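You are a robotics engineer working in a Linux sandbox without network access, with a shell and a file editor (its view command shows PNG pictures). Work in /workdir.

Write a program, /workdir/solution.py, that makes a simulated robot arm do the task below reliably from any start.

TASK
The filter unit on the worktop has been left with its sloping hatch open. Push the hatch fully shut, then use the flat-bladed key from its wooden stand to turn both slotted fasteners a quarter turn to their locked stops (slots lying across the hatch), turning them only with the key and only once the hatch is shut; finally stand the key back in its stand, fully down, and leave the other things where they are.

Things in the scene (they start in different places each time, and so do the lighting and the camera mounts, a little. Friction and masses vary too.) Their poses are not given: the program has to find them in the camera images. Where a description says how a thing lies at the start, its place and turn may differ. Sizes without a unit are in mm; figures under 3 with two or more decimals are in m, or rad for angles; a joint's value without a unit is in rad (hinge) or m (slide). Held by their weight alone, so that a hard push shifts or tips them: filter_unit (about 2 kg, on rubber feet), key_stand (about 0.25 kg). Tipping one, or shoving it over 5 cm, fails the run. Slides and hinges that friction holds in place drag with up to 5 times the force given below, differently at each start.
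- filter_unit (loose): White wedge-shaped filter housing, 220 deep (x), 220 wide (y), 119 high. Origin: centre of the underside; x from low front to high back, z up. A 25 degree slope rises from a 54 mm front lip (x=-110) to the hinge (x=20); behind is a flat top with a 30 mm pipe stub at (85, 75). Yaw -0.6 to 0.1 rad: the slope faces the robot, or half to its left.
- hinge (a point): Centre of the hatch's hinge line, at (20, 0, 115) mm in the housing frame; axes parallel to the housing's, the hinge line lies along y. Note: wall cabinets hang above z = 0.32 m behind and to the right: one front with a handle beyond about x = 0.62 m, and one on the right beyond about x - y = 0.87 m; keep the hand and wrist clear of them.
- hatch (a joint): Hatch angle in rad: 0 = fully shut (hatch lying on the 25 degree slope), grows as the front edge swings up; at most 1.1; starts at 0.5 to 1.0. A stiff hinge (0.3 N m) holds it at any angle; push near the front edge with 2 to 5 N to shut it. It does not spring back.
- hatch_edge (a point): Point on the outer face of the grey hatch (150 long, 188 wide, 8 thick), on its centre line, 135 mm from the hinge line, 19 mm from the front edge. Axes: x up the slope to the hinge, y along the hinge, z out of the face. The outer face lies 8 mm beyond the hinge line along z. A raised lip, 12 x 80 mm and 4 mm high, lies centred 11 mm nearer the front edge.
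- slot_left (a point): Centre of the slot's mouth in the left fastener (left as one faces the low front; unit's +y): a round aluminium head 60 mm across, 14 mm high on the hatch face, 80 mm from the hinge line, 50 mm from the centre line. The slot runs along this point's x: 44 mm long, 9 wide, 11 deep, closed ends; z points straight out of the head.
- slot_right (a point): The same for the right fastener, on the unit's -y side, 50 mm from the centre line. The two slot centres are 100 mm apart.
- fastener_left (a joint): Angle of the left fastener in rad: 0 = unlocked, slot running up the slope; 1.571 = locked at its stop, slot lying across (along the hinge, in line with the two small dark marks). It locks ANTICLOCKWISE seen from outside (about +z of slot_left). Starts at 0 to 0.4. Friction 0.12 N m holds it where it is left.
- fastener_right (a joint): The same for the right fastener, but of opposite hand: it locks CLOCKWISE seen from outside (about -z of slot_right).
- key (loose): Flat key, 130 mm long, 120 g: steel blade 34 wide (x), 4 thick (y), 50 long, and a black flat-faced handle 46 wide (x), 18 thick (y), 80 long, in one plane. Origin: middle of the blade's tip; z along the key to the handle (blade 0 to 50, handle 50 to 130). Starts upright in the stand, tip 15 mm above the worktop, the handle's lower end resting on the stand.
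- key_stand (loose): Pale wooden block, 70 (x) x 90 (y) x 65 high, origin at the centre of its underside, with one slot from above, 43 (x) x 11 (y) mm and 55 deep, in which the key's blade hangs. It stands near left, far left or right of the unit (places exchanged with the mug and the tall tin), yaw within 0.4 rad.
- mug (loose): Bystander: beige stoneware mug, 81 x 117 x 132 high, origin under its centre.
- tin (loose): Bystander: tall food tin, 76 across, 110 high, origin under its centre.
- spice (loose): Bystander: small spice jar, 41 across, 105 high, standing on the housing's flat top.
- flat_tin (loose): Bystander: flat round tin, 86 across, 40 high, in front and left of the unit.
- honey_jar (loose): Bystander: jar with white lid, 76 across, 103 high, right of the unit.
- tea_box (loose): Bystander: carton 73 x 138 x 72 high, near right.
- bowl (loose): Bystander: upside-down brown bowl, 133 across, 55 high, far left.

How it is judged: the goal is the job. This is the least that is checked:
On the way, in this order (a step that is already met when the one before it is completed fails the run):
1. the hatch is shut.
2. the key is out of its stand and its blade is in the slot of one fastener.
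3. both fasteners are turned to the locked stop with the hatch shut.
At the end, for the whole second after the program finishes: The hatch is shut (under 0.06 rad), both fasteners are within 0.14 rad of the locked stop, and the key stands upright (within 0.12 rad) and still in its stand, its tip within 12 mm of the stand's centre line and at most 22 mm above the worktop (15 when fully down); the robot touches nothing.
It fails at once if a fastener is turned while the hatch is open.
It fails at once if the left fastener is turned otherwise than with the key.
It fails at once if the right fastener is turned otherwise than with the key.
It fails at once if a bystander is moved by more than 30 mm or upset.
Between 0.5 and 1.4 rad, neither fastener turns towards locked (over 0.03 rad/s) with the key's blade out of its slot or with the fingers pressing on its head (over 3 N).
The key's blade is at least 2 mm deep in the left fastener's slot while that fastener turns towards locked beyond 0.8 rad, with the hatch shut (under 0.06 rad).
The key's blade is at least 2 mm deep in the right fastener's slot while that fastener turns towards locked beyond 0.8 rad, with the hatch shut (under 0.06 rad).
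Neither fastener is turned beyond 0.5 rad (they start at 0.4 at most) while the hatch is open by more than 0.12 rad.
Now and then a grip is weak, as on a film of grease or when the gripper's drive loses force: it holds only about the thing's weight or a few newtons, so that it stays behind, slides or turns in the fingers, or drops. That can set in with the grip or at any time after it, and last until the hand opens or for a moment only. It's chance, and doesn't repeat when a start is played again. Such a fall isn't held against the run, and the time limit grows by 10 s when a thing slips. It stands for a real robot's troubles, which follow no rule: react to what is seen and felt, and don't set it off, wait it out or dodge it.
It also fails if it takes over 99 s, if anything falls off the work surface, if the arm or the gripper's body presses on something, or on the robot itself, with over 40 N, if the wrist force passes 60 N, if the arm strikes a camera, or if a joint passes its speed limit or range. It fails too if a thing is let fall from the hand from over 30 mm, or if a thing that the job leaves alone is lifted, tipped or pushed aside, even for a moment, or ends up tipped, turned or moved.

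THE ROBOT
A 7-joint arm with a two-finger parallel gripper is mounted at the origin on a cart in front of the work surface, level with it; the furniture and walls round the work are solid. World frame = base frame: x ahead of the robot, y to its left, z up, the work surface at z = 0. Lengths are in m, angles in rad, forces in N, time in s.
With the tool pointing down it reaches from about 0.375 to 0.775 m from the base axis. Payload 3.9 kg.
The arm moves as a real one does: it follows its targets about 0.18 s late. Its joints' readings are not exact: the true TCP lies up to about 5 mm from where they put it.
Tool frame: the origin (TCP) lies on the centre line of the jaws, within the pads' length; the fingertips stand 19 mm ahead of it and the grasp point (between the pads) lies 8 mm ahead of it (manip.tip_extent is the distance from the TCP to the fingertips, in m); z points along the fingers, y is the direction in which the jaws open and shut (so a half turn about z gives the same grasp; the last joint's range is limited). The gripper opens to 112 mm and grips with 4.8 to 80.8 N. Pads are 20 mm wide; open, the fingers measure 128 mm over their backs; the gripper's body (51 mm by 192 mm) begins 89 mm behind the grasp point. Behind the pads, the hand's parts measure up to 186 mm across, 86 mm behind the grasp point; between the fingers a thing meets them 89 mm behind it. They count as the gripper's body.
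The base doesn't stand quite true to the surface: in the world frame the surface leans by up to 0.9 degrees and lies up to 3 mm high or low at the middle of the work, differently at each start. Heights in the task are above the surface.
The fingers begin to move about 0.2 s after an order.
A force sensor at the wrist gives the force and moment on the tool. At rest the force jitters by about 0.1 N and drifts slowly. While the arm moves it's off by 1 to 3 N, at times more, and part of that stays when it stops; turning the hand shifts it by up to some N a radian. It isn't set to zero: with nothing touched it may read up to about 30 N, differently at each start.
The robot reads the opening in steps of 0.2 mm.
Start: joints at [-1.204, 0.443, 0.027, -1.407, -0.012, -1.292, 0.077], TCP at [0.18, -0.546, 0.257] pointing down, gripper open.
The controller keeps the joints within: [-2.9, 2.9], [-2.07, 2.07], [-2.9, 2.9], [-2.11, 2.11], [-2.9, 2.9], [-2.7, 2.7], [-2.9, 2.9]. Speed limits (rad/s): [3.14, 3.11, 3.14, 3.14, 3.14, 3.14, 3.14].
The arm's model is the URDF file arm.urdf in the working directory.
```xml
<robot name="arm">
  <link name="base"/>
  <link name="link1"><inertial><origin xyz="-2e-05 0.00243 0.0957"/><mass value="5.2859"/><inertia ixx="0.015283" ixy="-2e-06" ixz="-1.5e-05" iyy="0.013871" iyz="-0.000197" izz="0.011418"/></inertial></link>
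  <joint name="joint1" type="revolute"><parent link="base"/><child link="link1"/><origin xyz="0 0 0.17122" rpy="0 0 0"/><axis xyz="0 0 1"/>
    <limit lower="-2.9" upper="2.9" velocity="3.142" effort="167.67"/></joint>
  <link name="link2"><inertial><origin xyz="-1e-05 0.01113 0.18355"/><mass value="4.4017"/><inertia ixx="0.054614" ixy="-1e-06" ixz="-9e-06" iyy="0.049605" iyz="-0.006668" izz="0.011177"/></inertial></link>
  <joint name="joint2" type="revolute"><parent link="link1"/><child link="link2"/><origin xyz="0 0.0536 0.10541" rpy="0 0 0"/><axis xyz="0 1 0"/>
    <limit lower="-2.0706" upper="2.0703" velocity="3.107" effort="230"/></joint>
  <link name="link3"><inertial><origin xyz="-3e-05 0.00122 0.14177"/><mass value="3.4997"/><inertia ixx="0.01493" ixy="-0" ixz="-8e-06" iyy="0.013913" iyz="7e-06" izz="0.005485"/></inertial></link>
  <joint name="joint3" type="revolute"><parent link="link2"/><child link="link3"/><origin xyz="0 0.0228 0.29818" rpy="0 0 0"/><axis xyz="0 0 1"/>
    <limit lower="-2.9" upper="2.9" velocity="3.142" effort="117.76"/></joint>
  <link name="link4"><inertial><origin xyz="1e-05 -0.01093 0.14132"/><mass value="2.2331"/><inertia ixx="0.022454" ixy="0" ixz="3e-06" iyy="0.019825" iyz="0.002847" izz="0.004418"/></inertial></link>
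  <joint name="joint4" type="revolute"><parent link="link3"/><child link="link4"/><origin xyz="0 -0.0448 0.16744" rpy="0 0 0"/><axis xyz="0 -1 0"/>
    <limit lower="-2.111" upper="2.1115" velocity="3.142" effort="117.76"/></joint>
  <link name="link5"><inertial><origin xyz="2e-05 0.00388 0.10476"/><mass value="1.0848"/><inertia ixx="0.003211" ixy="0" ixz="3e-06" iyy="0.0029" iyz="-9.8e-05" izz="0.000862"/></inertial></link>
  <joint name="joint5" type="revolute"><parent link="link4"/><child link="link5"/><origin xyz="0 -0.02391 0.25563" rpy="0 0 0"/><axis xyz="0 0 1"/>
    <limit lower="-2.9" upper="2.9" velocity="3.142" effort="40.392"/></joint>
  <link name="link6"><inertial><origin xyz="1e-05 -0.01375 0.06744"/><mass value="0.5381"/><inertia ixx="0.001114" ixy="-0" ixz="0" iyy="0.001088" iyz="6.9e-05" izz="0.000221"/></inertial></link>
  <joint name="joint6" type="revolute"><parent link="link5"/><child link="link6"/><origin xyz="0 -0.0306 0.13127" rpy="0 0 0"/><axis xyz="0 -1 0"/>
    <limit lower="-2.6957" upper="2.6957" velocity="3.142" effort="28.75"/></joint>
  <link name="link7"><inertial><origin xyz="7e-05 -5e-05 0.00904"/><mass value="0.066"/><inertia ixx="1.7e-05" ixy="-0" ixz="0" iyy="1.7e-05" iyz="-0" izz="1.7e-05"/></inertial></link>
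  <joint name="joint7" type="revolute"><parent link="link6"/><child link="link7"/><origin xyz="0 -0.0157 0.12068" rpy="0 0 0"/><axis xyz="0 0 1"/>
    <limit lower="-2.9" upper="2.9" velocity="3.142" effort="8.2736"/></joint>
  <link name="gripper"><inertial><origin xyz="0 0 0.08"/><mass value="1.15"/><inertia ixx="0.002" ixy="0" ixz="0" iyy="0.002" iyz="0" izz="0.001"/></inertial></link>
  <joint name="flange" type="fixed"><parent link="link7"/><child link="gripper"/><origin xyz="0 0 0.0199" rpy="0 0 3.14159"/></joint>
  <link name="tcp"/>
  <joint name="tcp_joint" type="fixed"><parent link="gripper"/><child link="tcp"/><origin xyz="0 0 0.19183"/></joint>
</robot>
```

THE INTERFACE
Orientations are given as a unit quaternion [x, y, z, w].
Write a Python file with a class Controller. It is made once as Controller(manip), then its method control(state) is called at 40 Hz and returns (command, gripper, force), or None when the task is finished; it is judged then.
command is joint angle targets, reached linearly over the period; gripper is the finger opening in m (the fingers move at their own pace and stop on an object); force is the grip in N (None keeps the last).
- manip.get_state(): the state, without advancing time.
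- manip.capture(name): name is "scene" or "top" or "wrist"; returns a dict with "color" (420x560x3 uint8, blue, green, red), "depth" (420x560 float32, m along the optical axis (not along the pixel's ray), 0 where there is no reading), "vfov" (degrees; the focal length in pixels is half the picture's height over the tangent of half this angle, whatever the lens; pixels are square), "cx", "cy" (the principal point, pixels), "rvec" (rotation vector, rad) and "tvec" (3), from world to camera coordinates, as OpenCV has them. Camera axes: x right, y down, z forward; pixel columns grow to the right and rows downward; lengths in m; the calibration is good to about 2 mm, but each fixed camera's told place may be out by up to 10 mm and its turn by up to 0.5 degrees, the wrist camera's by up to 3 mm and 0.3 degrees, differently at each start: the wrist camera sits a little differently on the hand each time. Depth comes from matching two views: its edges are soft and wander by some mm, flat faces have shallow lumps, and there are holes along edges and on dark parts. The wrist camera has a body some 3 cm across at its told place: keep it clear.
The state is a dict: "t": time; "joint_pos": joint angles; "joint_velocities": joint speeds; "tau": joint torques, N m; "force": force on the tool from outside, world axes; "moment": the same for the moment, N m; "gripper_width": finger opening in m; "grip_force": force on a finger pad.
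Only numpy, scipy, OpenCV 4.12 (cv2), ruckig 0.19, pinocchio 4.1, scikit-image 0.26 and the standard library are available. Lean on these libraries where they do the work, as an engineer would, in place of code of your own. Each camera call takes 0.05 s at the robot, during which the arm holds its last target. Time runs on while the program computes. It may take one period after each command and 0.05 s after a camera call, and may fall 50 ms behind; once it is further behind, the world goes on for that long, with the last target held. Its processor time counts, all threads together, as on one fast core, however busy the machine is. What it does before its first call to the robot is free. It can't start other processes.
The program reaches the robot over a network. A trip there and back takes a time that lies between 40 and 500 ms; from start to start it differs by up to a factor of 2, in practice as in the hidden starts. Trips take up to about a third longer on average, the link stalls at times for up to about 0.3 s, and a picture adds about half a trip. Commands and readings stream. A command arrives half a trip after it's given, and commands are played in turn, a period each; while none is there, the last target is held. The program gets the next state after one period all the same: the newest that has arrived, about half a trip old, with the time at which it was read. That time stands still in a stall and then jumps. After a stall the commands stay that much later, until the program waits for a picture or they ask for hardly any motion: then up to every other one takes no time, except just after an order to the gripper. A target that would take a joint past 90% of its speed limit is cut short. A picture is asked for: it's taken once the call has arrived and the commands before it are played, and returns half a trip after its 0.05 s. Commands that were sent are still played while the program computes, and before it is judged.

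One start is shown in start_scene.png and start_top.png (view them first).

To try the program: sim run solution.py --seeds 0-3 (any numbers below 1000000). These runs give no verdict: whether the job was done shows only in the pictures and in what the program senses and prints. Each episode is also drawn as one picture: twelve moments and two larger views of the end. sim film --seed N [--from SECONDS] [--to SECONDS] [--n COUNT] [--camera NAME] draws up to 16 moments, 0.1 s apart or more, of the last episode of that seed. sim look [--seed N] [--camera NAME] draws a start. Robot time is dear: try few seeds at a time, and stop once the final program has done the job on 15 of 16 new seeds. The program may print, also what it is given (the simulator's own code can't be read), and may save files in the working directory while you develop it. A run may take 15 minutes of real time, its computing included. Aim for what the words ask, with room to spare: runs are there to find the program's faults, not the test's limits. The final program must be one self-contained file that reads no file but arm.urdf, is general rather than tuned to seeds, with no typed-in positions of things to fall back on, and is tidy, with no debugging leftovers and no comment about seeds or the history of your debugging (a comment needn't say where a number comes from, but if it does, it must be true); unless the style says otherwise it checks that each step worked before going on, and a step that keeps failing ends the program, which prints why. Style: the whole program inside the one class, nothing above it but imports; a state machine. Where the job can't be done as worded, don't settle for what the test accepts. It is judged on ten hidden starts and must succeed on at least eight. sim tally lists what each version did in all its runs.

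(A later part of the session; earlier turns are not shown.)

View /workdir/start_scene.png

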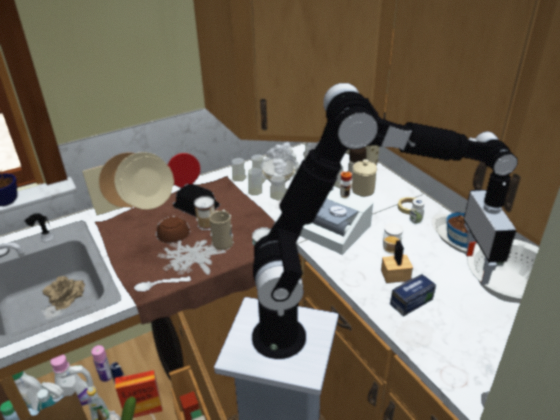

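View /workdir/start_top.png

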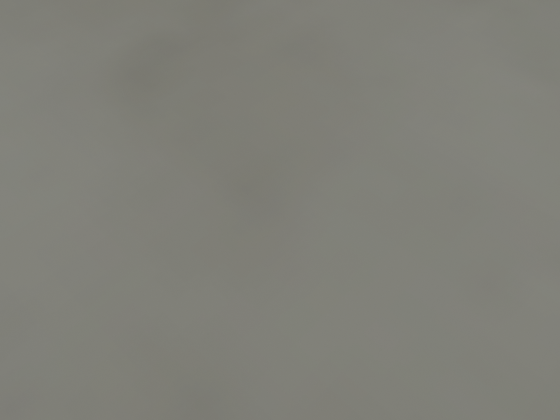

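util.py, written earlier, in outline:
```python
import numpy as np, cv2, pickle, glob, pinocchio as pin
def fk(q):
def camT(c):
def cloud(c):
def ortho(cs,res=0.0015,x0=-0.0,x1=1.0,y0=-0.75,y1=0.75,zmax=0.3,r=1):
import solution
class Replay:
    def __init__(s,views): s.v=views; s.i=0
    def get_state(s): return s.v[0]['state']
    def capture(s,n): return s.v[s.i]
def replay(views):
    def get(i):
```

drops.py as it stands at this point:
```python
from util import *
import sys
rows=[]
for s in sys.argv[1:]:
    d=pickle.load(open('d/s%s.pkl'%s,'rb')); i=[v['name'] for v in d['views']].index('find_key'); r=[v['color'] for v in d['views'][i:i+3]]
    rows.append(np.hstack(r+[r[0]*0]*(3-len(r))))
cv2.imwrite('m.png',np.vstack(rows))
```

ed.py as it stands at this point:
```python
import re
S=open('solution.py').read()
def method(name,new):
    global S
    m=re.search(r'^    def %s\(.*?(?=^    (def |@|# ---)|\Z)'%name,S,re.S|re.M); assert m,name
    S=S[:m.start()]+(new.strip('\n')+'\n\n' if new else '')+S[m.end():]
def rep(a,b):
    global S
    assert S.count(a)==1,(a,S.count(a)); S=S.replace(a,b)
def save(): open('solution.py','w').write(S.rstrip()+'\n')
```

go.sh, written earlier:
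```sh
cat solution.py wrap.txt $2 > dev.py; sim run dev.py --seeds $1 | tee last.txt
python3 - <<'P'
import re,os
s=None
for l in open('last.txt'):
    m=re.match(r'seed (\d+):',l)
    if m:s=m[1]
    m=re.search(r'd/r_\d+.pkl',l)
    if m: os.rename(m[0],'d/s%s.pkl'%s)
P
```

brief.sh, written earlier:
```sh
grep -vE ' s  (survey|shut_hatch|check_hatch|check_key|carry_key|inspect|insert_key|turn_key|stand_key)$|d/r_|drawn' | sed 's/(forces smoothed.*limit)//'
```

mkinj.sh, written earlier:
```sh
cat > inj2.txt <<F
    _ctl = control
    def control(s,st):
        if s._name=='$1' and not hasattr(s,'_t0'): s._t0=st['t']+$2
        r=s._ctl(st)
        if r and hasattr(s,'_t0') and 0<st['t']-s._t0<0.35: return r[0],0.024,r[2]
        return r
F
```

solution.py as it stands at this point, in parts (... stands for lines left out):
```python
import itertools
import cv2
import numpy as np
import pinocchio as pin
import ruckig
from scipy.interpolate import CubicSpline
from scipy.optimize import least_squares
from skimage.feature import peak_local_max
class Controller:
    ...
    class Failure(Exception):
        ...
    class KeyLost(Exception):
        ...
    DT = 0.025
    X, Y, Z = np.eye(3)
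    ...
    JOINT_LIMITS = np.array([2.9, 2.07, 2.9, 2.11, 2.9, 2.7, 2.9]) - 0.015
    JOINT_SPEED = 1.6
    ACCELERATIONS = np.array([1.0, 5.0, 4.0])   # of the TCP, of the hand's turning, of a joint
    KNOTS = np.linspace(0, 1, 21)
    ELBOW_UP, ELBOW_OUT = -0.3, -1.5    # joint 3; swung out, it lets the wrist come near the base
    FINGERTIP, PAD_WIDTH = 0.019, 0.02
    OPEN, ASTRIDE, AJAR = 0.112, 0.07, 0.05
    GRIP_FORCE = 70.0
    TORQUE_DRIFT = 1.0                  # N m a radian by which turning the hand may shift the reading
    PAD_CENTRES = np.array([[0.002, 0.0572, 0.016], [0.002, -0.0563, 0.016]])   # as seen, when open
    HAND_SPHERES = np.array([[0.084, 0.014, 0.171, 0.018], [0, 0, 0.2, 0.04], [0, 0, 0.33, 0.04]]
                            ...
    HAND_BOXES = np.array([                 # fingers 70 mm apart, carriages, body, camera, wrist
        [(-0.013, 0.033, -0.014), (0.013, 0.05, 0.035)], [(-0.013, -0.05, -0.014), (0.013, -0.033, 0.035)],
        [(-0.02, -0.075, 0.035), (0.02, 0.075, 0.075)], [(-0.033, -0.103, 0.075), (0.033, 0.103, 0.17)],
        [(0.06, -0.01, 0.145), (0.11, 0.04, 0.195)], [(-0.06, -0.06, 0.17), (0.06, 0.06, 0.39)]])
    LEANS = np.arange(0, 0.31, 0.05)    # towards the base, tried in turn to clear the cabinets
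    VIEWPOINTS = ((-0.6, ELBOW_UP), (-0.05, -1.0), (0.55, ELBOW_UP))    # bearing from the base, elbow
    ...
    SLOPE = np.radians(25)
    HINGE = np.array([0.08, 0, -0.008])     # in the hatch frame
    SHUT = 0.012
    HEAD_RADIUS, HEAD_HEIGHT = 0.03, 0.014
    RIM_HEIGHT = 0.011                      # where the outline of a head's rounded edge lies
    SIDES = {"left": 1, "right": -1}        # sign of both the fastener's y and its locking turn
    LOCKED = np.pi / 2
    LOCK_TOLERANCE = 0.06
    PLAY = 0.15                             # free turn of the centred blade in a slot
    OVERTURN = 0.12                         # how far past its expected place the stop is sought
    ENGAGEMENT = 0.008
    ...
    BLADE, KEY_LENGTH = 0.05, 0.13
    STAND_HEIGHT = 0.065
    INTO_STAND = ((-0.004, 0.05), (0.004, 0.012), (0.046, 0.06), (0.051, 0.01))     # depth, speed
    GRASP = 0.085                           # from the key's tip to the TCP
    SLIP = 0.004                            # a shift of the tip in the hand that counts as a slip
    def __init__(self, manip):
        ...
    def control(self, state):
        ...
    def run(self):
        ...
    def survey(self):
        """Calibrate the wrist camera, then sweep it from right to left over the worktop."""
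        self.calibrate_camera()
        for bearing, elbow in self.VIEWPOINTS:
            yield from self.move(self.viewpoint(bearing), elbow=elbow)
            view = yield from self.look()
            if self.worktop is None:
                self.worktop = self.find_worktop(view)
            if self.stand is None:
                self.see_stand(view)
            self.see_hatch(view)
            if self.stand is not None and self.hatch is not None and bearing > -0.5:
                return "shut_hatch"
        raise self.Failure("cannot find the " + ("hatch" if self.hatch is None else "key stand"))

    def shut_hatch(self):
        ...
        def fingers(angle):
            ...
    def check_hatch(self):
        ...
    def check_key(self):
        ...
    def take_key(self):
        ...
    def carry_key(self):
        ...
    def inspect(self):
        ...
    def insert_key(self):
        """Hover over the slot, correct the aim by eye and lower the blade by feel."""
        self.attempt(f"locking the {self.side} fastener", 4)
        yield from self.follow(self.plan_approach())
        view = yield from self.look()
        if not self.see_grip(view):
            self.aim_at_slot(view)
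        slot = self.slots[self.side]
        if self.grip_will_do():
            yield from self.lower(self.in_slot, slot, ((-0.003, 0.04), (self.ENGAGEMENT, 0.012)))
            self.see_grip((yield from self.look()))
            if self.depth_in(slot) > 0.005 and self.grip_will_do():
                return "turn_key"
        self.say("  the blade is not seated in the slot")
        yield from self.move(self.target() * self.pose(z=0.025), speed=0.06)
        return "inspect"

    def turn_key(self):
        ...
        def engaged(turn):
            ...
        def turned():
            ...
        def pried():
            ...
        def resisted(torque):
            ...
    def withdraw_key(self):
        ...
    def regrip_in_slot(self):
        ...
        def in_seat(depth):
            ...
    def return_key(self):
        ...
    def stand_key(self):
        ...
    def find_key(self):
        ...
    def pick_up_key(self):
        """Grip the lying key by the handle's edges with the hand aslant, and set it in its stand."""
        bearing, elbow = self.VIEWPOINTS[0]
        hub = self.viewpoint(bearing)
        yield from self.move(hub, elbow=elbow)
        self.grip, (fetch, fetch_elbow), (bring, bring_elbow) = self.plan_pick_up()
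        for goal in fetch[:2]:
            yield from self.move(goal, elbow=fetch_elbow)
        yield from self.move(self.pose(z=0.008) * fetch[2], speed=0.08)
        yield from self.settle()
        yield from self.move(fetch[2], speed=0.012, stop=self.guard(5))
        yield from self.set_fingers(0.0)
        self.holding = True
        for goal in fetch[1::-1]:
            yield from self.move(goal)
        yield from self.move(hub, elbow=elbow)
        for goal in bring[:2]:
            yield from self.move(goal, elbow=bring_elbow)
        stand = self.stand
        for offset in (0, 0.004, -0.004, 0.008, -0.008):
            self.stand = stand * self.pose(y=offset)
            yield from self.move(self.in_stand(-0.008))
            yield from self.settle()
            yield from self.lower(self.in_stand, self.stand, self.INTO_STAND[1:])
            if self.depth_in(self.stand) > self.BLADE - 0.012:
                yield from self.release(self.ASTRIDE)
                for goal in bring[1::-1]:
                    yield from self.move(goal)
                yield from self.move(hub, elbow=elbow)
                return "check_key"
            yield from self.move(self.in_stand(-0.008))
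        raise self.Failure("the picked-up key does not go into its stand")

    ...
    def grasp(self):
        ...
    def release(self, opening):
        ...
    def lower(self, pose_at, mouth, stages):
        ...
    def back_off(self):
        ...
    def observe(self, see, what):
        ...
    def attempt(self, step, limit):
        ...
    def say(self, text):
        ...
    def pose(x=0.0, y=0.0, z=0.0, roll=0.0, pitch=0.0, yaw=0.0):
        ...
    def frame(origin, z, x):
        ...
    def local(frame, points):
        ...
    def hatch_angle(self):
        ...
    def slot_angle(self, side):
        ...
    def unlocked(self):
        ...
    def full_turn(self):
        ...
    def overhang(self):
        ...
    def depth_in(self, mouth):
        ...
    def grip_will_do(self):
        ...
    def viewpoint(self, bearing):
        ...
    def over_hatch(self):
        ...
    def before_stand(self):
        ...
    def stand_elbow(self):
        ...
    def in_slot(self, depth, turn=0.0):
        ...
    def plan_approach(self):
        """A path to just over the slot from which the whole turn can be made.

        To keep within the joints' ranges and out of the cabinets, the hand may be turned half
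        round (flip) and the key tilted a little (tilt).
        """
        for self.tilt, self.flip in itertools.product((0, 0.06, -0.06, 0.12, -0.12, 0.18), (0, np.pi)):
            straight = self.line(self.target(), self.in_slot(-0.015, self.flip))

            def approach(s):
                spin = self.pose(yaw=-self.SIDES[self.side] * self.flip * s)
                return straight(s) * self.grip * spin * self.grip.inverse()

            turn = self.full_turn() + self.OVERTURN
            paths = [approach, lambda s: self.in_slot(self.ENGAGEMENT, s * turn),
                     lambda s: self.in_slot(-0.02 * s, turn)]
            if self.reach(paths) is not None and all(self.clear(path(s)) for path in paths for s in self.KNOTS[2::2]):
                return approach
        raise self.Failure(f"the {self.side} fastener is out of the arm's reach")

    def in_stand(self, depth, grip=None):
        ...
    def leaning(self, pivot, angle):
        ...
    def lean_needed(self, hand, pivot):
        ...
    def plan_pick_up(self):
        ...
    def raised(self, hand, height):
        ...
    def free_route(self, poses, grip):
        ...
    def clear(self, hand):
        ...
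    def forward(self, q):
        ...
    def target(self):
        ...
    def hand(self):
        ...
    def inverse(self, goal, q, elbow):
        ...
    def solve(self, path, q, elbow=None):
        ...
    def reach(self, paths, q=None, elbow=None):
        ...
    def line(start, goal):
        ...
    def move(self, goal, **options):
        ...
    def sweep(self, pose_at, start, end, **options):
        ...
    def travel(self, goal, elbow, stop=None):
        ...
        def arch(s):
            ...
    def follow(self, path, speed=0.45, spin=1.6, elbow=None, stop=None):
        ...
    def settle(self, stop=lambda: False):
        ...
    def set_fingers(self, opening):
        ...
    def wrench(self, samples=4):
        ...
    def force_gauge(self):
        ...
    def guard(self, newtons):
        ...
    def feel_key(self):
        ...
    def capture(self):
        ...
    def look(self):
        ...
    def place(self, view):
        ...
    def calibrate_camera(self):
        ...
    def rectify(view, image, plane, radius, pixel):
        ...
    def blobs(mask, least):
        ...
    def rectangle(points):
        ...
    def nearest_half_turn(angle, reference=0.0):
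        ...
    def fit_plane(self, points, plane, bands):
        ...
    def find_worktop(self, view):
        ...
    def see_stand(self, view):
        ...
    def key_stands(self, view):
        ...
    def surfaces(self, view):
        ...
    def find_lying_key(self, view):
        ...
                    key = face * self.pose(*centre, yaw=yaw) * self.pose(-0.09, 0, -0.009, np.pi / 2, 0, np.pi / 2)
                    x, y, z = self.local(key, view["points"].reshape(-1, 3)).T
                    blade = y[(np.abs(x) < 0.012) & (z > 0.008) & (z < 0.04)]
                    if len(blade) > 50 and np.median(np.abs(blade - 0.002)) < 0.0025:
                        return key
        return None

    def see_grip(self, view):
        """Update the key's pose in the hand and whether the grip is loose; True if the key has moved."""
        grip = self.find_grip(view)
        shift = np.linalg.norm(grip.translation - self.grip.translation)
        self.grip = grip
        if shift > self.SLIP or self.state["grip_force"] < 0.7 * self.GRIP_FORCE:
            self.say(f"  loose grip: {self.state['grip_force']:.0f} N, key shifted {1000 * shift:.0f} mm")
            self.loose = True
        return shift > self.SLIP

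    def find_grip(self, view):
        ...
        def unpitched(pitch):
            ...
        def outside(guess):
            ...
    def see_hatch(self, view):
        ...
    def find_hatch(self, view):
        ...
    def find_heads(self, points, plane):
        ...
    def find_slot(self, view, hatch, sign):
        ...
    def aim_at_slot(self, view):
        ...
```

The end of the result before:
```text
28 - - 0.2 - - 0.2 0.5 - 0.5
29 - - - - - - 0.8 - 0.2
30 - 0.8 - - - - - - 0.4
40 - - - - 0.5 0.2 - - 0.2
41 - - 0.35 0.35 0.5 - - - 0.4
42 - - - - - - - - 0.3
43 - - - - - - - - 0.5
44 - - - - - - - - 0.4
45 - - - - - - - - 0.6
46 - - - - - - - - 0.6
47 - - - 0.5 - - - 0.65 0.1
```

```bash
cd /workdir; cat > t5.py <<'E'
from util import *
import collections
cnt=collections.Counter(); C=solution.Controller; fr=C.free_route
def g(c,poses,grip):
    o=fr(c,poses,grip); kind='fetch' if poses[2].translation[2]<.06 else 'bring'; why='ok' if o else 'reach'
    paths=[c.line(a,b) for a,b in zip([c.target()]+poses,poses)]
    if not o:
      for k,s in [(k,s) for k in(2,1,0) for s in(1,.8,.6,.4,.2)]:
        h=paths[k](s); P=c.local(h,c.obstacles)[:,None]; ins=np.all((P>c.HAND_BOXES[:,0])&(P<c.HAND_BOXES[:,1]),axis=2).sum(0)
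        if ins.sum()>2: why='hit%d@%d'%(ins.argmax(),k);break
        if not c.clear(h): why='cab@%d'%k;break
    cnt[kind,why]+=1; return o
C.free_route=g
exec(open('t4.py').read()); print(sorted(cnt.items()))
E
OMP_NUM_THREADS=1 python3 t5.py | tail -1
```

```text
[(('bring', 'cab@0'), 3), (('bring', 'cab@2'), 27), (('bring', 'hit2@2'), 7), (('bring', 'hit3@2'), 30), (('bring', 'hit4@2'), 11), (('bring', 'hit5@2'), 23), (('bring', 'ok'), 12), (('bring', 'reach'), 46), (('fetch', 'cab@2'), 45), (('fetch', 'hit0@2'), 3), (('fetch', 'hit1@2'), 3), (('fetch', 'hit2@2'), 203), (('fetch', 'hit3@2'), 338), (('fetch', 'hit4@2'), 26), (('fetch', 'hit5@2'), 14), (('fetch', 'ok'), 84), (('fetch', 'reach'), 114)]
```

```bash
cd /workdir; bash mkinj.sh carry_key 0.3; bash go.sh 41 inj2.txt | bash brief.sh;  bash mkinj.sh carry_key 0.2; bash go.sh 28 inj2.txt | bash brief.sh; python3 drops.py 41 28
```

View /workdir/m.png

```text
seed 41: ran (52.11 s, 0.06 s of it while the program computed)
  peaks : {'wrist_N': 20.29, 'joint_speed': 0.5}
  printed:
      4.0 s    hatch at 0.706 rad, fasteners at 0.39 and 0.18 rad
     11.0 s    hatch at -0.001 rad, fasteners at 0.39 and 0.17 rad
     13.8 s  take_key
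     21.4 s    the key has slipped out of the fingers
     21.4 s  find_key
     25.1 s  pick_up_key
     50.7 s  giving up in pick_up_key: the picked-up key does not go into its stand
1 run
seed 28: ran (24.85 s)
  peaks : {'wrist_N': 13.79, 'joint_speed': 0.49}
  printed:
      3.9 s    hatch at 0.521 rad, fasteners at 0.13 and 0.35 rad
     10.3 s    hatch at -0.002 rad, fasteners at 0.12 and 0.34 rad
     12.7 s  take_key
     19.6 s    the key has slipped out of the fingers
     19.6 s  find_key
     23.2 s  pick_up_key
     23.5 s  giving up in pick_up_key: the dropped key lies where the hand cannot safely get it
1 run
```

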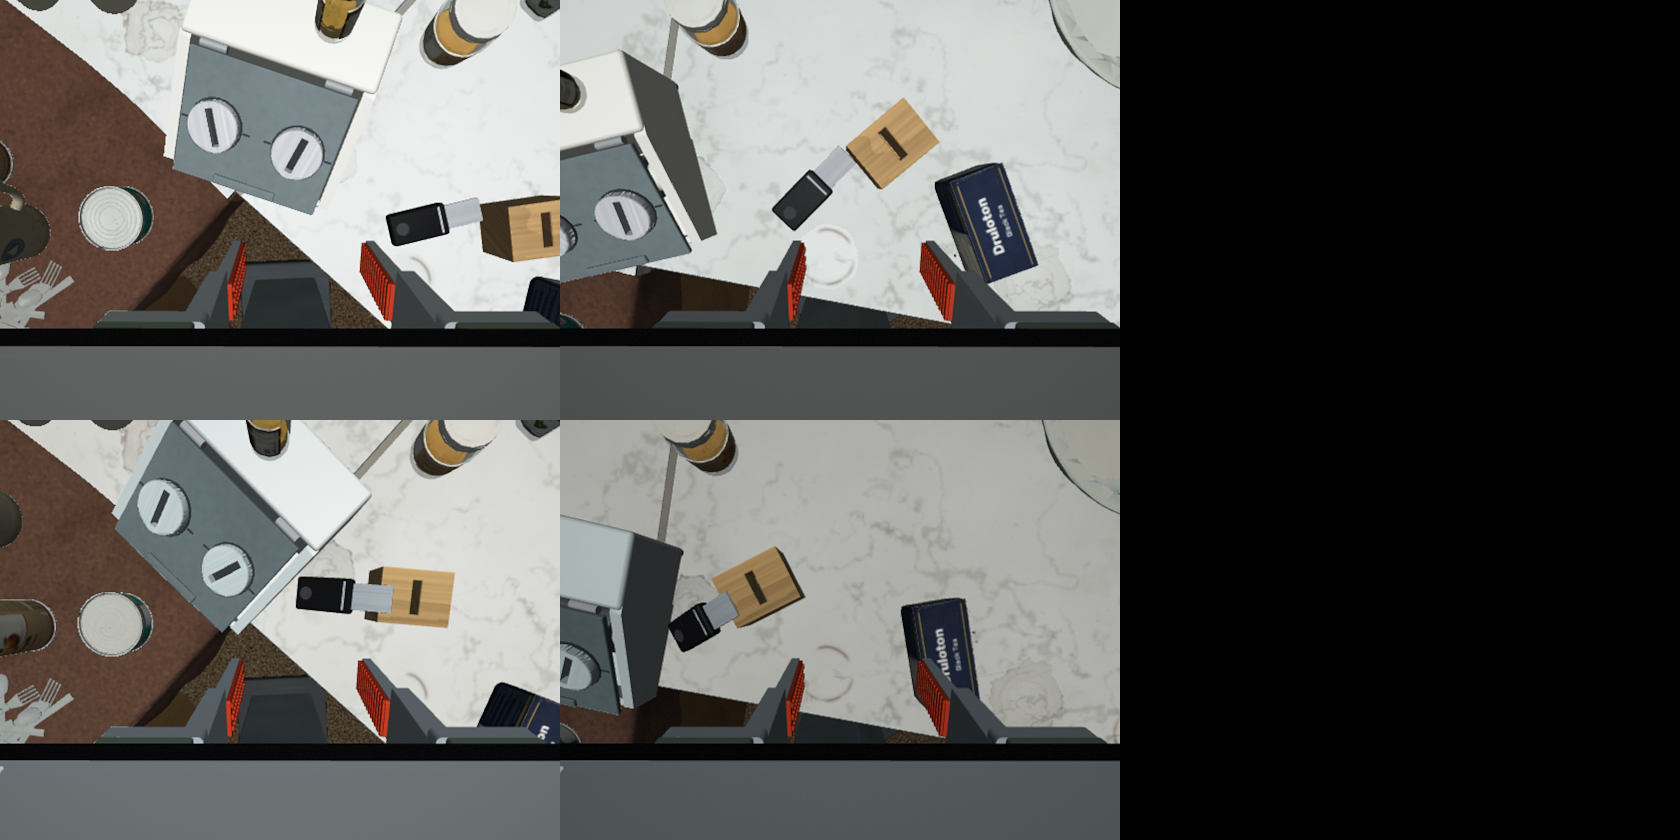

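```bash
cd /workdir; f=$(sim film --seed 41 --from 29 --to 44 --n 12 --camera wrist | cut -d' ' -f2); cp $f m.png
```

View /workdir/m.png

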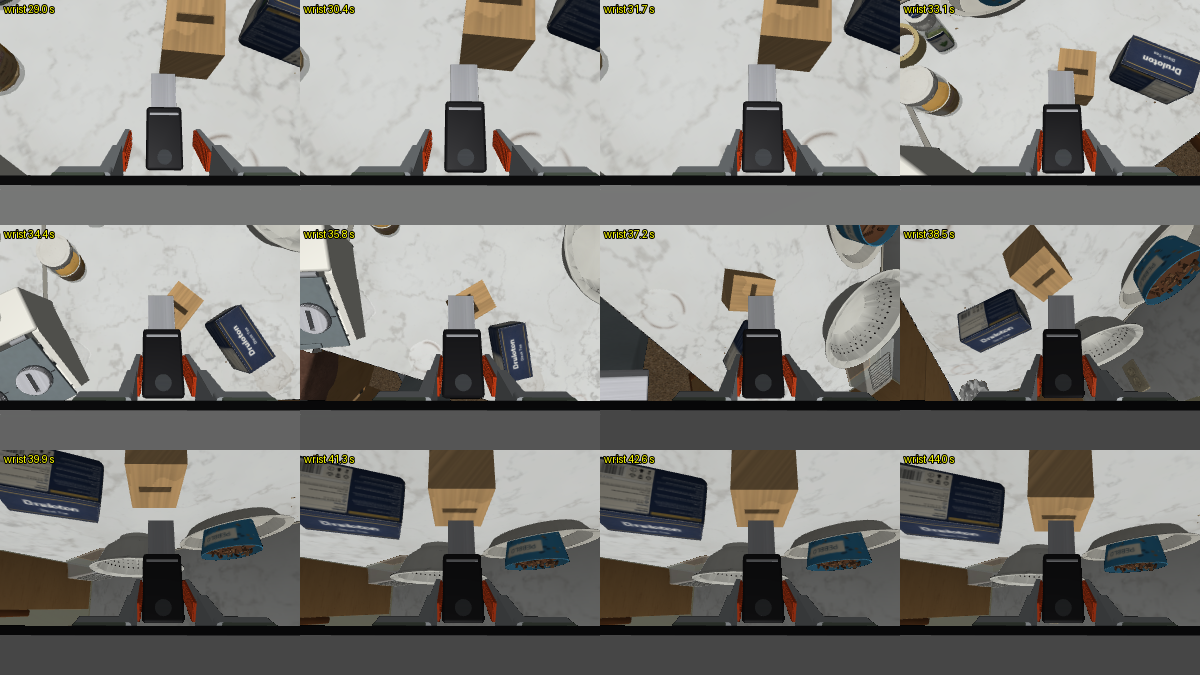

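```bash
cd /workdir; cat > e8.py <<'E'
from ed import *
import ed
rep('''        stand = self.stand
        for offset in (0, 0.004, -0.004, 0.008, -0.008):
''','''        view = yield from self.look()
        stand = self.stand * self.face_offset(view, self.stand * self.pose(z=-0.025), 0.035, 0.045)
        self.grip *= self.face_offset(view, view["hand"] * self.grip * self.pose(z=0.015), 0.017, 0.002)
        for offset in (0, 0.004, -0.004):
''')
rep('''    def see_grip(self''','''    def face_offset(self, view, block, half_width, half_thickness):
        """The sideways shift of an upright block from its expected frame, by its face towards the camera."""
        face = half_thickness * np.sign(block.actInv(view["camera"].translation)[1])
        x, y, z = self.local(block * self.pose(y=face), view["points"].reshape(-1, 3)).T
        near = (np.abs(x) < half_width + 0.015) & (np.abs(y) < 0.018) & (np.abs(z) < 0.01)
        if near.sum() < 100:
            return self.pose()
        return self.pose(x=np.percentile(x[near], (3, 97)).mean(), y=np.median(y[near]))

    def see_grip(self''')
rep('''        for self.tilt, self.flip in itertools.product((0, 0.06, -0.06, 0.12, -0.12, 0.18), (0, np.pi)):''','''        for self.tilt, self.flip in itertools.product((0, 0.06, -0.06, 0.12, -0.12, 0.18, -0.18), (0, np.pi)):''')
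save()
E
python3 e8.py; bash mkinj.sh carry_key 0.3; cat >> inj2.txt <<'E'
    def face_offset(s,*a):
        r=super().face_offset(*a); print('     off',r.translation.round(4)); return r
E
bash go.sh 41 inj2.txt | bash brief.sh; cp $(ls -t pics/film* | head -1) m.png
```

View /workdir/m.png

```bash
cd /workdir; sed -n 1,440p solution.py
```

```text
seed 41: ran (96.62 s, 0.17 s of it while the program computed)
  peaks : {'wrist_N': 20.13, 'joint_speed': 0.5}
  printed:
      4.0 s    hatch at 0.706 rad, fasteners at 0.39 and 0.18 rad
     11.0 s    hatch at -0.001 rad, fasteners at 0.39 and 0.17 rad
     13.8 s  take_key
     21.4 s    the key has slipped out of the fingers
     21.4 s  find_key
     25.1 s  pick_up_key
         off [-0.0016 -0.0029  0.    ]
         off [ 0.0009 -0.0013  0.    ]
     53.8 s  take_key
     61.5 s    hatch at -0.001 rad, fasteners at 0.39 and 0.17 rad
     69.5 s  withdraw_key
     72.8 s    hatch at -0.001 rad, fasteners at 1.58 and 0.17 rad
     81.0 s  withdraw_key
     84.3 s    hatch at -0.001 rad, fasteners at 1.58 and 1.58 rad
     84.3 s  return_key
     94.9 s  done: hatch shut, both fasteners locked, key in its stand
1 run
```

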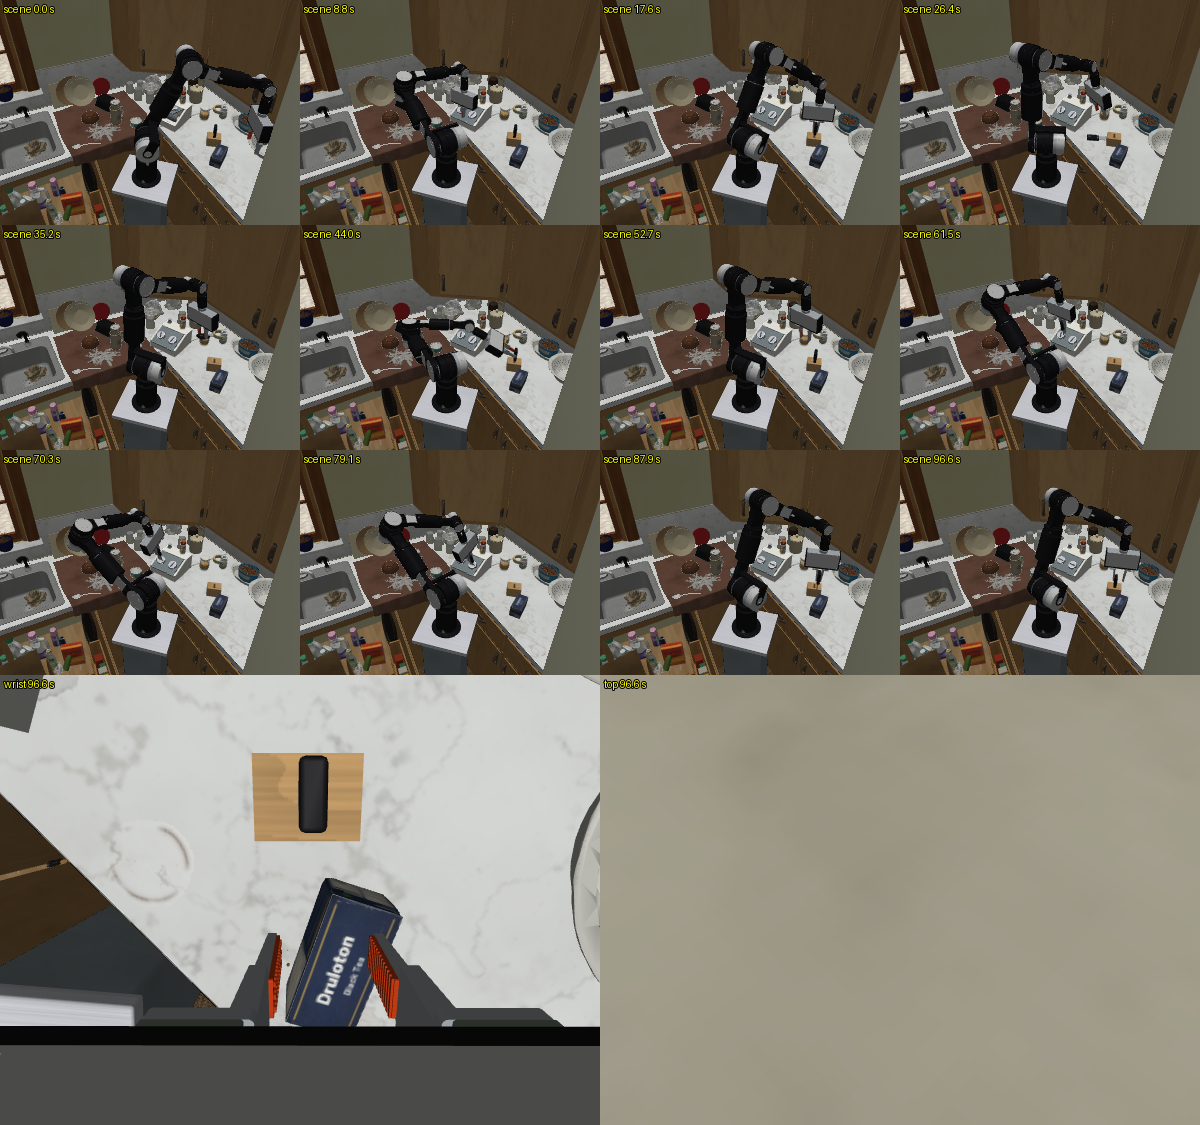

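```text
import itertools

import cv2
import numpy as np
import pinocchio as pin
import ruckig
from scipy.interpolate import CubicSpline
from scipy.optimize import least_squares
from skimage.feature import peak_local_max


class Controller:
    """Shuts the filter unit's hatch, locks both fasteners with the key and stands the key back.

    A state machine: each state is a generator that yields once per control period and returns
    the name of the next state. Lengths are in m.

    Frames (pinocchio SE3, z always "up"):
      hand   at the TCP; z towards the wrist, x towards the wrist camera, y along the jaws' travel
      key    at the middle of the blade's tip; z towards the handle, x across the blade
      hatch  on the outer face midway between the fasteners; x towards the hinge
      slot   at the centre of the slot's mouth; x along the slot
      stand  at the centre of the top face; x along its slot
    """

    class Failure(Exception):
        """The job cannot go on."""

    class KeyLost(Exception):
        """The key is no longer between the fingers."""

    DT = 0.025
    X, Y, Z = np.eye(3)

    # Robot
    JOINT_LIMITS = np.array([2.9, 2.07, 2.9, 2.11, 2.9, 2.7, 2.9]) - 0.015
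    JOINT_SPEED = 1.6
    ACCELERATIONS = np.array([1.0, 5.0, 4.0])   # of the TCP, of the hand's turning, of a joint
    KNOTS = np.linspace(0, 1, 21)
    ELBOW_UP, ELBOW_OUT = -0.3, -1.5    # joint 3; swung out, it lets the wrist come near the base
    FINGERTIP, PAD_WIDTH = 0.019, 0.02
    OPEN, ASTRIDE, AJAR = 0.112, 0.07, 0.05
    GRIP_FORCE = 70.0
    TORQUE_DRIFT = 1.0                  # N m a radian by which turning the hand may shift the reading
    PAD_CENTRES = np.array([[0.002, 0.0572, 0.016], [0.002, -0.0563, 0.016]])   # as seen, when open
    HAND_SPHERES = np.array([[0.084, 0.014, 0.171, 0.018], [0, 0, 0.2, 0.04], [0, 0, 0.33, 0.04]]
                            + [[x, y, z, 0] for x in (-0.026, 0.026) for y in (-0.096, 0.096)
                               for z in (0.08, 0.165)])
    HAND_BOXES = np.array([                 # fingers 70 mm apart, carriages, body, camera, wrist
        [(-0.013, 0.033, -0.014), (0.013, 0.05, 0.035)], [(-0.013, -0.05, -0.014), (0.013, -0.033, 0.035)],
        [(-0.02, -0.075, 0.035), (0.02, 0.075, 0.075)], [(-0.033, -0.103, 0.075), (0.033, 0.103, 0.17)],
        [(0.06, -0.01, 0.145), (0.11, 0.04, 0.195)], [(-0.06, -0.06, 0.17), (0.06, 0.06, 0.39)]])
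    LEANS = np.arange(0, 0.31, 0.05)    # towards the base, tried in turn to clear the cabinets
    VIEWPOINTS = ((-0.6, ELBOW_UP), (-0.05, -1.0), (0.55, ELBOW_UP))    # bearing from the base, elbow

    # Filter unit
    SLOPE = np.radians(25)
    HINGE = np.array([0.08, 0, -0.008])     # in the hatch frame
    SHUT = 0.012
    HEAD_RADIUS, HEAD_HEIGHT = 0.03, 0.014
    RIM_HEIGHT = 0.011                      # where the outline of a head's rounded edge lies
    SIDES = {"left": 1, "right": -1}        # sign of both the fastener's y and its locking turn
    LOCKED = np.pi / 2
    LOCK_TOLERANCE = 0.06
    PLAY = 0.15                             # free turn of the centred blade in a slot
    OVERTURN = 0.12                         # how far past its expected place the stop is sought
    ENGAGEMENT = 0.008

    # Key and stand
    BLADE, KEY_LENGTH = 0.05, 0.13
    STAND_HEIGHT = 0.065
    INTO_STAND = ((-0.004, 0.05), (0.004, 0.012), (0.046, 0.06), (0.051, 0.01))     # depth, speed
    GRASP = 0.085                           # from the key's tip to the TCP
    SLIP = 0.004                            # a shift of the tip in the hand that counts as a slip

    def __init__(self, manip):
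        cv2.setNumThreads(1)
        self.manip = manip
        self.model = pin.buildModelFromUrdf("arm.urdf")
        self.data = self.model.createData()
        self.tcp = self.model.getFrameId("tcp")
        self.random = np.random.default_rng(0)
        self.state = manip.get_state()
        self.wrenches = []
        self.q = np.array(self.state["joint_pos"])
        self.opening = self.OPEN
        self.tries = {}
        self.told_mount = self.mount = None     # wrist camera in the hand: nominal, calibrated
        self.worktop = self.stand = self.hatch = None
        self.slots = {}
        self.side = None                        # the fastener being worked on
        self.tilt = self.flip = 0.0             # how the key is held to that fastener
        self.grip = self.pose(z=-self.GRASP)    # the key in the hand, as last seen
        self.holding = False
        self.loose = False                      # the present grip has slipped or lost force
        self.seat = None                        # the key in the slot it has just turned
        self.fallen = self.obstacles = None     # a dropped key and the points round it
        self.machine = self.run()

    def control(self, state):
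        self.state = state
        self.wrenches = self.wrenches[-5:] + [np.r_[state["force"], state["moment"]]]
        try:
            next(self.machine)
        except StopIteration:
            return None
        return self.q.copy(), self.opening, self.GRIP_FORCE

    # ------------------------------------------------------------------ state machine

    def run(self):
        states = {state.__name__: state for state in (
            self.survey, self.shut_hatch, self.check_hatch, self.check_key, self.take_key,
            self.carry_key, self.inspect, self.insert_key, self.turn_key, self.withdraw_key,
            self.regrip_in_slot, self.return_key, self.stand_key, self.find_key, self.pick_up_key)}
        name = "survey"
        while name != "done":
            self.say(name)
            try:
                name = yield from states[name]()
            except self.KeyLost:
                self.say("  the key has slipped out of the fingers")
                self.holding = False
                self.grip = self.pose(z=-self.GRASP)
                name = "find_key"
            except self.Failure as failure:
                self.say(f"giving up in {name}: {failure}")
                return
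        self.say("done: hatch shut, both fasteners locked, key in its stand")

    def survey(self):
        """Calibrate the wrist camera, then sweep it from right to left over the worktop."""
        self.calibrate_camera()
        for bearing, elbow in self.VIEWPOINTS:
            yield from self.move(self.viewpoint(bearing), elbow=elbow)
            view = yield from self.look()
            if self.worktop is None:
                self.worktop = self.find_worktop(view)
            if self.stand is None:
                self.see_stand(view)
            self.see_hatch(view)
            if self.stand is not None and self.hatch is not None and bearing > -0.5:
                return "shut_hatch"
        raise self.Failure("cannot find the " + ("hatch" if self.hatch is None else "key stand"))

    def shut_hatch(self):
        """Push the hatch along its arc with the closed fingertips until it is felt to seat."""
        self.attempt("shutting the hatch", 3)
        start = self.hatch_angle()
        hinge = self.hatch * self.pose(*self.HINGE)

        def fingers(angle):
            attitude = (hinge * self.pose(pitch=self.SLOPE - start - lean)).rotation
            corner = self.PAD_WIDTH / 2 * abs(np.sin(angle - self.SLOPE + lean))
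            spot = (hinge * self.pose(pitch=angle - start)).act(np.array([-0.124, 0, 0.008 + corner]))
            return pin.SE3(attitude, spot) * self.pose(z=self.FINGERTIP)

        for lean in self.LEANS:
            if self.clear(fingers(start + 0.06) * self.pose(z=0.04)):
                break
        self.opening = 0.0
        yield from self.move(fingers(start + 0.06) * self.pose(z=0.04), elbow=self.ELBOW_OUT)
        yield from self.move(fingers(start + 0.06))
        yield from self.settle()
        push = self.force_gauge()
        blocked = yield from self.sweep(fingers, start + 0.06, 0.02, speed=0.06,
                                        stop=lambda: push() > 30)
        if not blocked:
            seated = max(push(), 2) + 5
            yield from self.sweep(fingers, 0.02, -0.09, speed=0.006, stop=lambda: push() > seated)
        self.hatch = hinge * self.pose(pitch=-start) * self.pose(*-self.HINGE)
        yield from self.move(self.target() * self.pose(z=0.04))
        return "check_hatch"

    def check_hatch(self):
        yield from self.move(self.over_hatch())
        yield from self.observe(self.see_hatch, "hatch")
        return "check_key" if self.hatch_angle() < self.SHUT else "shut_hatch"

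    def check_key(self):
        """With the hand empty, see that the key is upright and fully down in its stand."""
        self.opening = self.AJAR
        yield from self.travel(self.before_stand(), self.stand_elbow())
        view = yield from self.observe(self.see_stand, "key stand")
        if not self.key_stands(view):
            return "find_key"
        return "take_key" if self.unlocked() else "done"

    def take_key(self):
        """Grip the handle by its flat faces and draw the key out, checking that it comes along."""
        self.attempt("taking the key", 6)
        yield from self.move(self.in_stand(self.BLADE), speed=0.2)
        yield from self.grasp()
        for start, end in ((self.BLADE, 0.028), (0.028, -0.015)):
            yield from self.sweep(self.in_stand, start, end, speed=0.1)
            self.see_grip((yield from self.look()))
            if self.loose:
                return "stand_key"
        return "carry_key"

    def carry_key(self):
        knocked = yield from self.travel(self.over_hatch(), self.ELBOW_OUT, stop=self.guard(12))
        if knocked:
            yield from self.back_off()
            return "return_key"
        return "inspect"

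    def inspect(self):
        """Look at both fasteners and at the key in the fingers, and decide what to do next."""
        yield from self.move(self.over_hatch())
        view = yield from self.observe(self.see_hatch, "hatch")
        if self.hatch_angle() > 3 * self.SHUT:
            raise self.Failure("the hatch has come open again")
        self.see_grip(view)
        if not self.unlocked() or not self.grip_will_do():
            return "return_key"
        self.side = self.unlocked()[0]
        return "insert_key"

    def insert_key(self):
        """Hover over the slot, correct the aim by eye and lower the blade by feel."""
        self.attempt(f"locking the {self.side} fastener", 4)
        yield from self.follow(self.plan_approach())
        view = yield from self.look()
        if not self.see_grip(view):
            self.aim_at_slot(view)
        slot = self.slots[self.side]
        if self.grip_will_do():
            yield from self.lower(self.in_slot, slot, ((-0.003, 0.04), (self.ENGAGEMENT, 0.012)))
            self.see_grip((yield from self.look()))
            if self.depth_in(slot) > 0.005 and self.grip_will_do():
                return "turn_key"
        self.say("  the blade is not seated in the slot")
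        yield from self.move(self.target() * self.pose(z=0.025), speed=0.06)
        return "inspect"

    def turn_key(self):
        """Turn until the stop is felt, then turn back through the play to free the blade."""
        width, start = self.state["gripper_width"], self.target()
        axis = self.SIDES[self.side] * (start * self.grip).rotation[:, 2]
        near = max(self.full_turn() - 0.06, 0.05)

        def engaged(turn):
            return self.in_slot(self.ENGAGEMENT, turn)

        def turned():
            return pin.log3(self.hand().rotation @ start.rotation.T) @ axis

        def pried():
            return max(self.state["gripper_width"] - width, 0)

        def resisted(torque):
            moment, angle = self.wrench()[3:], turned()
            return lambda: pried() > 0.0015 or ((moment - self.wrench(2)[3:]) @ axis
                                                > torque + self.TORQUE_DRIFT * (turned() - angle))

        if not (yield from self.sweep(engaged, 0, near, spin=0.9, stop=resisted(1.0))):
            yield from self.sweep(engaged, near, self.full_turn() + self.OVERTURN, spin=0.15,
                                  stop=resisted(0.15))
        yield from self.move(engaged(max(turned() - self.PLAY - pried() / self.PAD_WIDTH, 0)))
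        self.seat = self.target() * self.grip
        return "withdraw_key"

    def withdraw_key(self):
        """Draw the blade out. A slot lying across the slope can hold the key for a new grip."""
        yield from self.move(self.seat * self.pose(z=0.022) * self.grip.inverse(), speed=0.06)
        self.see_grip((yield from self.look()))
        across = abs(self.seat.rotation[2, 0]) < 0.15
        return "regrip_in_slot" if self.loose and across else "inspect"

    def regrip_in_slot(self):
        self.attempt("gripping the key anew in the slot", 4)

        def in_seat(depth):
            return self.seat * self.pose(z=-depth) * self.grip.inverse()

        if self.reach([self.line(self.target(), in_seat(0))]) is None:
            return "inspect"
        if self.depth_in(self.seat) < -self.ENGAGEMENT:
            yield from self.move(in_seat(self.depth_in(self.seat)))
        yield from self.lower(in_seat, self.seat, ((0.002, 0.015),))
        if self.depth_in(self.seat) < -0.004:
            yield from self.move(in_seat(-0.022), speed=0.06)
            return "inspect"
        yield from self.release(0.036)
        yield from self.move(in_seat(0.003), speed=0.06)
        yield from self.grasp()
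        return "withdraw_key"

    def return_key(self):
        """Bring the key's tip over the stand's slot."""
        self.attempt("bringing the key to its stand", 6)
        knocked = yield from self.travel(self.before_stand(), self.stand_elbow(), stop=self.guard(12))
        if knocked:
            yield from self.back_off()
            return "return_key"
        self.see_grip((yield from self.observe(self.see_stand, "key stand")))
        yield from self.move(self.in_stand(-0.015))
        self.see_grip((yield from self.look()))
        return "stand_key"

    def stand_key(self):
        """Lower the key until its handle rests on the stand, and let go."""
        yield from self.lower(self.in_stand, self.stand, self.INTO_STAND)
        self.see_grip((yield from self.look()))
        depth = self.depth_in(self.stand)
        if depth < self.BLADE - 0.012:
            self.say("  the key does not go down in its stand")
            yield from self.move(self.pose(z=max(depth, 0) + 0.012) * self.target(), speed=0.1)
            return "return_key"
        yield from self.release(self.AJAR)
        return "check_key"

    def find_key(self):
        """Look over the worktop for a key that has dropped."""
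        self.attempt("getting the dropped key back", 3)
        self.opening = self.ASTRIDE
        self.fallen, clouds = None, []
        right, ahead, left = self.VIEWPOINTS
        for bearing, elbow in (ahead, right, left):
            yield from self.travel(self.viewpoint(bearing), elbow)
            view = yield from self.look()
            self.see_stand(view)
            if self.key_stands(view):
                return "check_key"
            clouds.append(self.surfaces(view))
            if self.fallen is None:
                self.fallen = self.find_lying_key(view)
            if self.fallen is not None and len(clouds) >= (3 if self.stand.translation[1] > 0 else 2):
                self.obstacles = np.vstack(clouds)
                return "pick_up_key"
        raise self.Failure("the dropped key is nowhere to be seen lying flat")

    def pick_up_key(self):
        """Grip the lying key by the handle's edges with the hand aslant, and set it in its stand."""
        bearing, elbow = self.VIEWPOINTS[0]
        hub = self.viewpoint(bearing)
        yield from self.move(hub, elbow=elbow)
        self.grip, (fetch, fetch_elbow), (bring, bring_elbow) = self.plan_pick_up()
        for goal in fetch[:2]:
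            yield from self.move(goal, elbow=fetch_elbow)
        yield from self.move(self.pose(z=0.008) * fetch[2], speed=0.08)
        yield from self.settle()
        yield from self.move(fetch[2], speed=0.012, stop=self.guard(5))
        yield from self.set_fingers(0.0)
        self.holding = True
        for goal in fetch[1::-1]:
            yield from self.move(goal)
        yield from self.move(hub, elbow=elbow)
        for goal in bring[:2]:
            yield from self.move(goal, elbow=bring_elbow)
        view = yield from self.look()
        stand = self.stand * self.face_offset(view, self.stand * self.pose(z=-0.025), 0.035, 0.045)
        self.grip *= self.face_offset(view, view["hand"] * self.grip * self.pose(z=0.015), 0.017, 0.002)
        for offset in (0, 0.004, -0.004):
            self.stand = stand * self.pose(y=offset)
            yield from self.move(self.in_stand(-0.008))
            yield from self.settle()
            yield from self.lower(self.in_stand, self.stand, self.INTO_STAND[1:])
            if self.depth_in(self.stand) > self.BLADE - 0.012:
                yield from self.release(self.ASTRIDE)
                for goal in bring[1::-1]:
                    yield from self.move(goal)
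                yield from self.move(hub, elbow=elbow)
                return "check_key"
            yield from self.move(self.in_stand(-0.008))
        raise self.Failure("the picked-up key does not go into its stand")

    # ------------------------------------------------------------------ steps shared by states

    def grasp(self):
        yield from self.settle()
        yield from self.set_fingers(0.0)
        self.holding, self.loose = True, False
        self.grip = self.find_grip((yield from self.look()))

    def release(self, opening):
        self.holding = False
        yield from self.set_fingers(opening)
        self.grip = self.pose(z=-self.GRASP)

    def lower(self, pose_at, mouth, stages):
        """Lower the key into a slot in (depth, speed) stages, stopping if it touches."""
        touch = self.guard(5)
        for depth, speed in stages:
            now = self.depth_in(mouth)
            if depth > now and (yield from self.sweep(pose_at, now, depth, speed=speed, stop=touch)):
                return

    def back_off(self):
        self.say("  the key has touched something on the way")
        yield from self.move(self.pose(z=0.02) * self.target())
        self.see_grip((yield from self.look()))

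    def observe(self, see, what):
        """Return a picture in which see(picture) succeeds, shifting the viewpoint if need be."""
        home = self.target()
        for shift in ((0, 0, 0), (-0.01, 0.01, 0.015), (-0.02, -0.01, 0.03)):
            yield from self.move(self.pose(*shift) * home)
            view = yield from self.look()
            if see(view):
                return view
        raise self.Failure(f"lost sight of the {what}")

    def attempt(self, step, limit):
        """Count a try at a step; too many end the program."""
        self.tries[step] = self.tries.get(step, 0) + 1
        if self.tries[step] > limit:
            raise self.Failure(f"{step} did not work in {limit} tries")

    def say(self, text):
        print(f"{self.state['t']:5.1f} s  {text}")

    # ------------------------------------------------------------------ geometry of the job

    @staticmethod
    def pose(x=0.0, y=0.0, z=0.0, roll=0.0, pitch=0.0, yaw=0.0):
        return pin.SE3(pin.rpy.rpyToMatrix(roll, pitch, yaw), np.array([x, y, z], float))

    @staticmethod
    def frame(origin, z, x):
        """The frame with the given z axis whose x axis is nearest to the given one."""
        y = np.cross(z, x)
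        y /= np.linalg.norm(y)
        return pin.SE3(np.column_stack([np.cross(y, z), y, z]), np.array(origin, float))

    @staticmethod
    def local(frame, points):
        return (points - frame.translation) @ frame.rotation

    def hatch_angle(self):
        return self.SLOPE - np.arcsin(self.hatch.rotation[:, 0] @ self.worktop.rotation[:, 2])

    def slot_angle(self, side):
        along = self.hatch.rotation.T @ self.slots[side].rotation[:, 0]
        return self.SIDES[side] * np.arctan2(along[1], along[0])

    def unlocked(self):
        return [side for side in self.SIDES
                if self.slot_angle(side) < self.LOCKED - self.LOCK_TOLERANCE]
```

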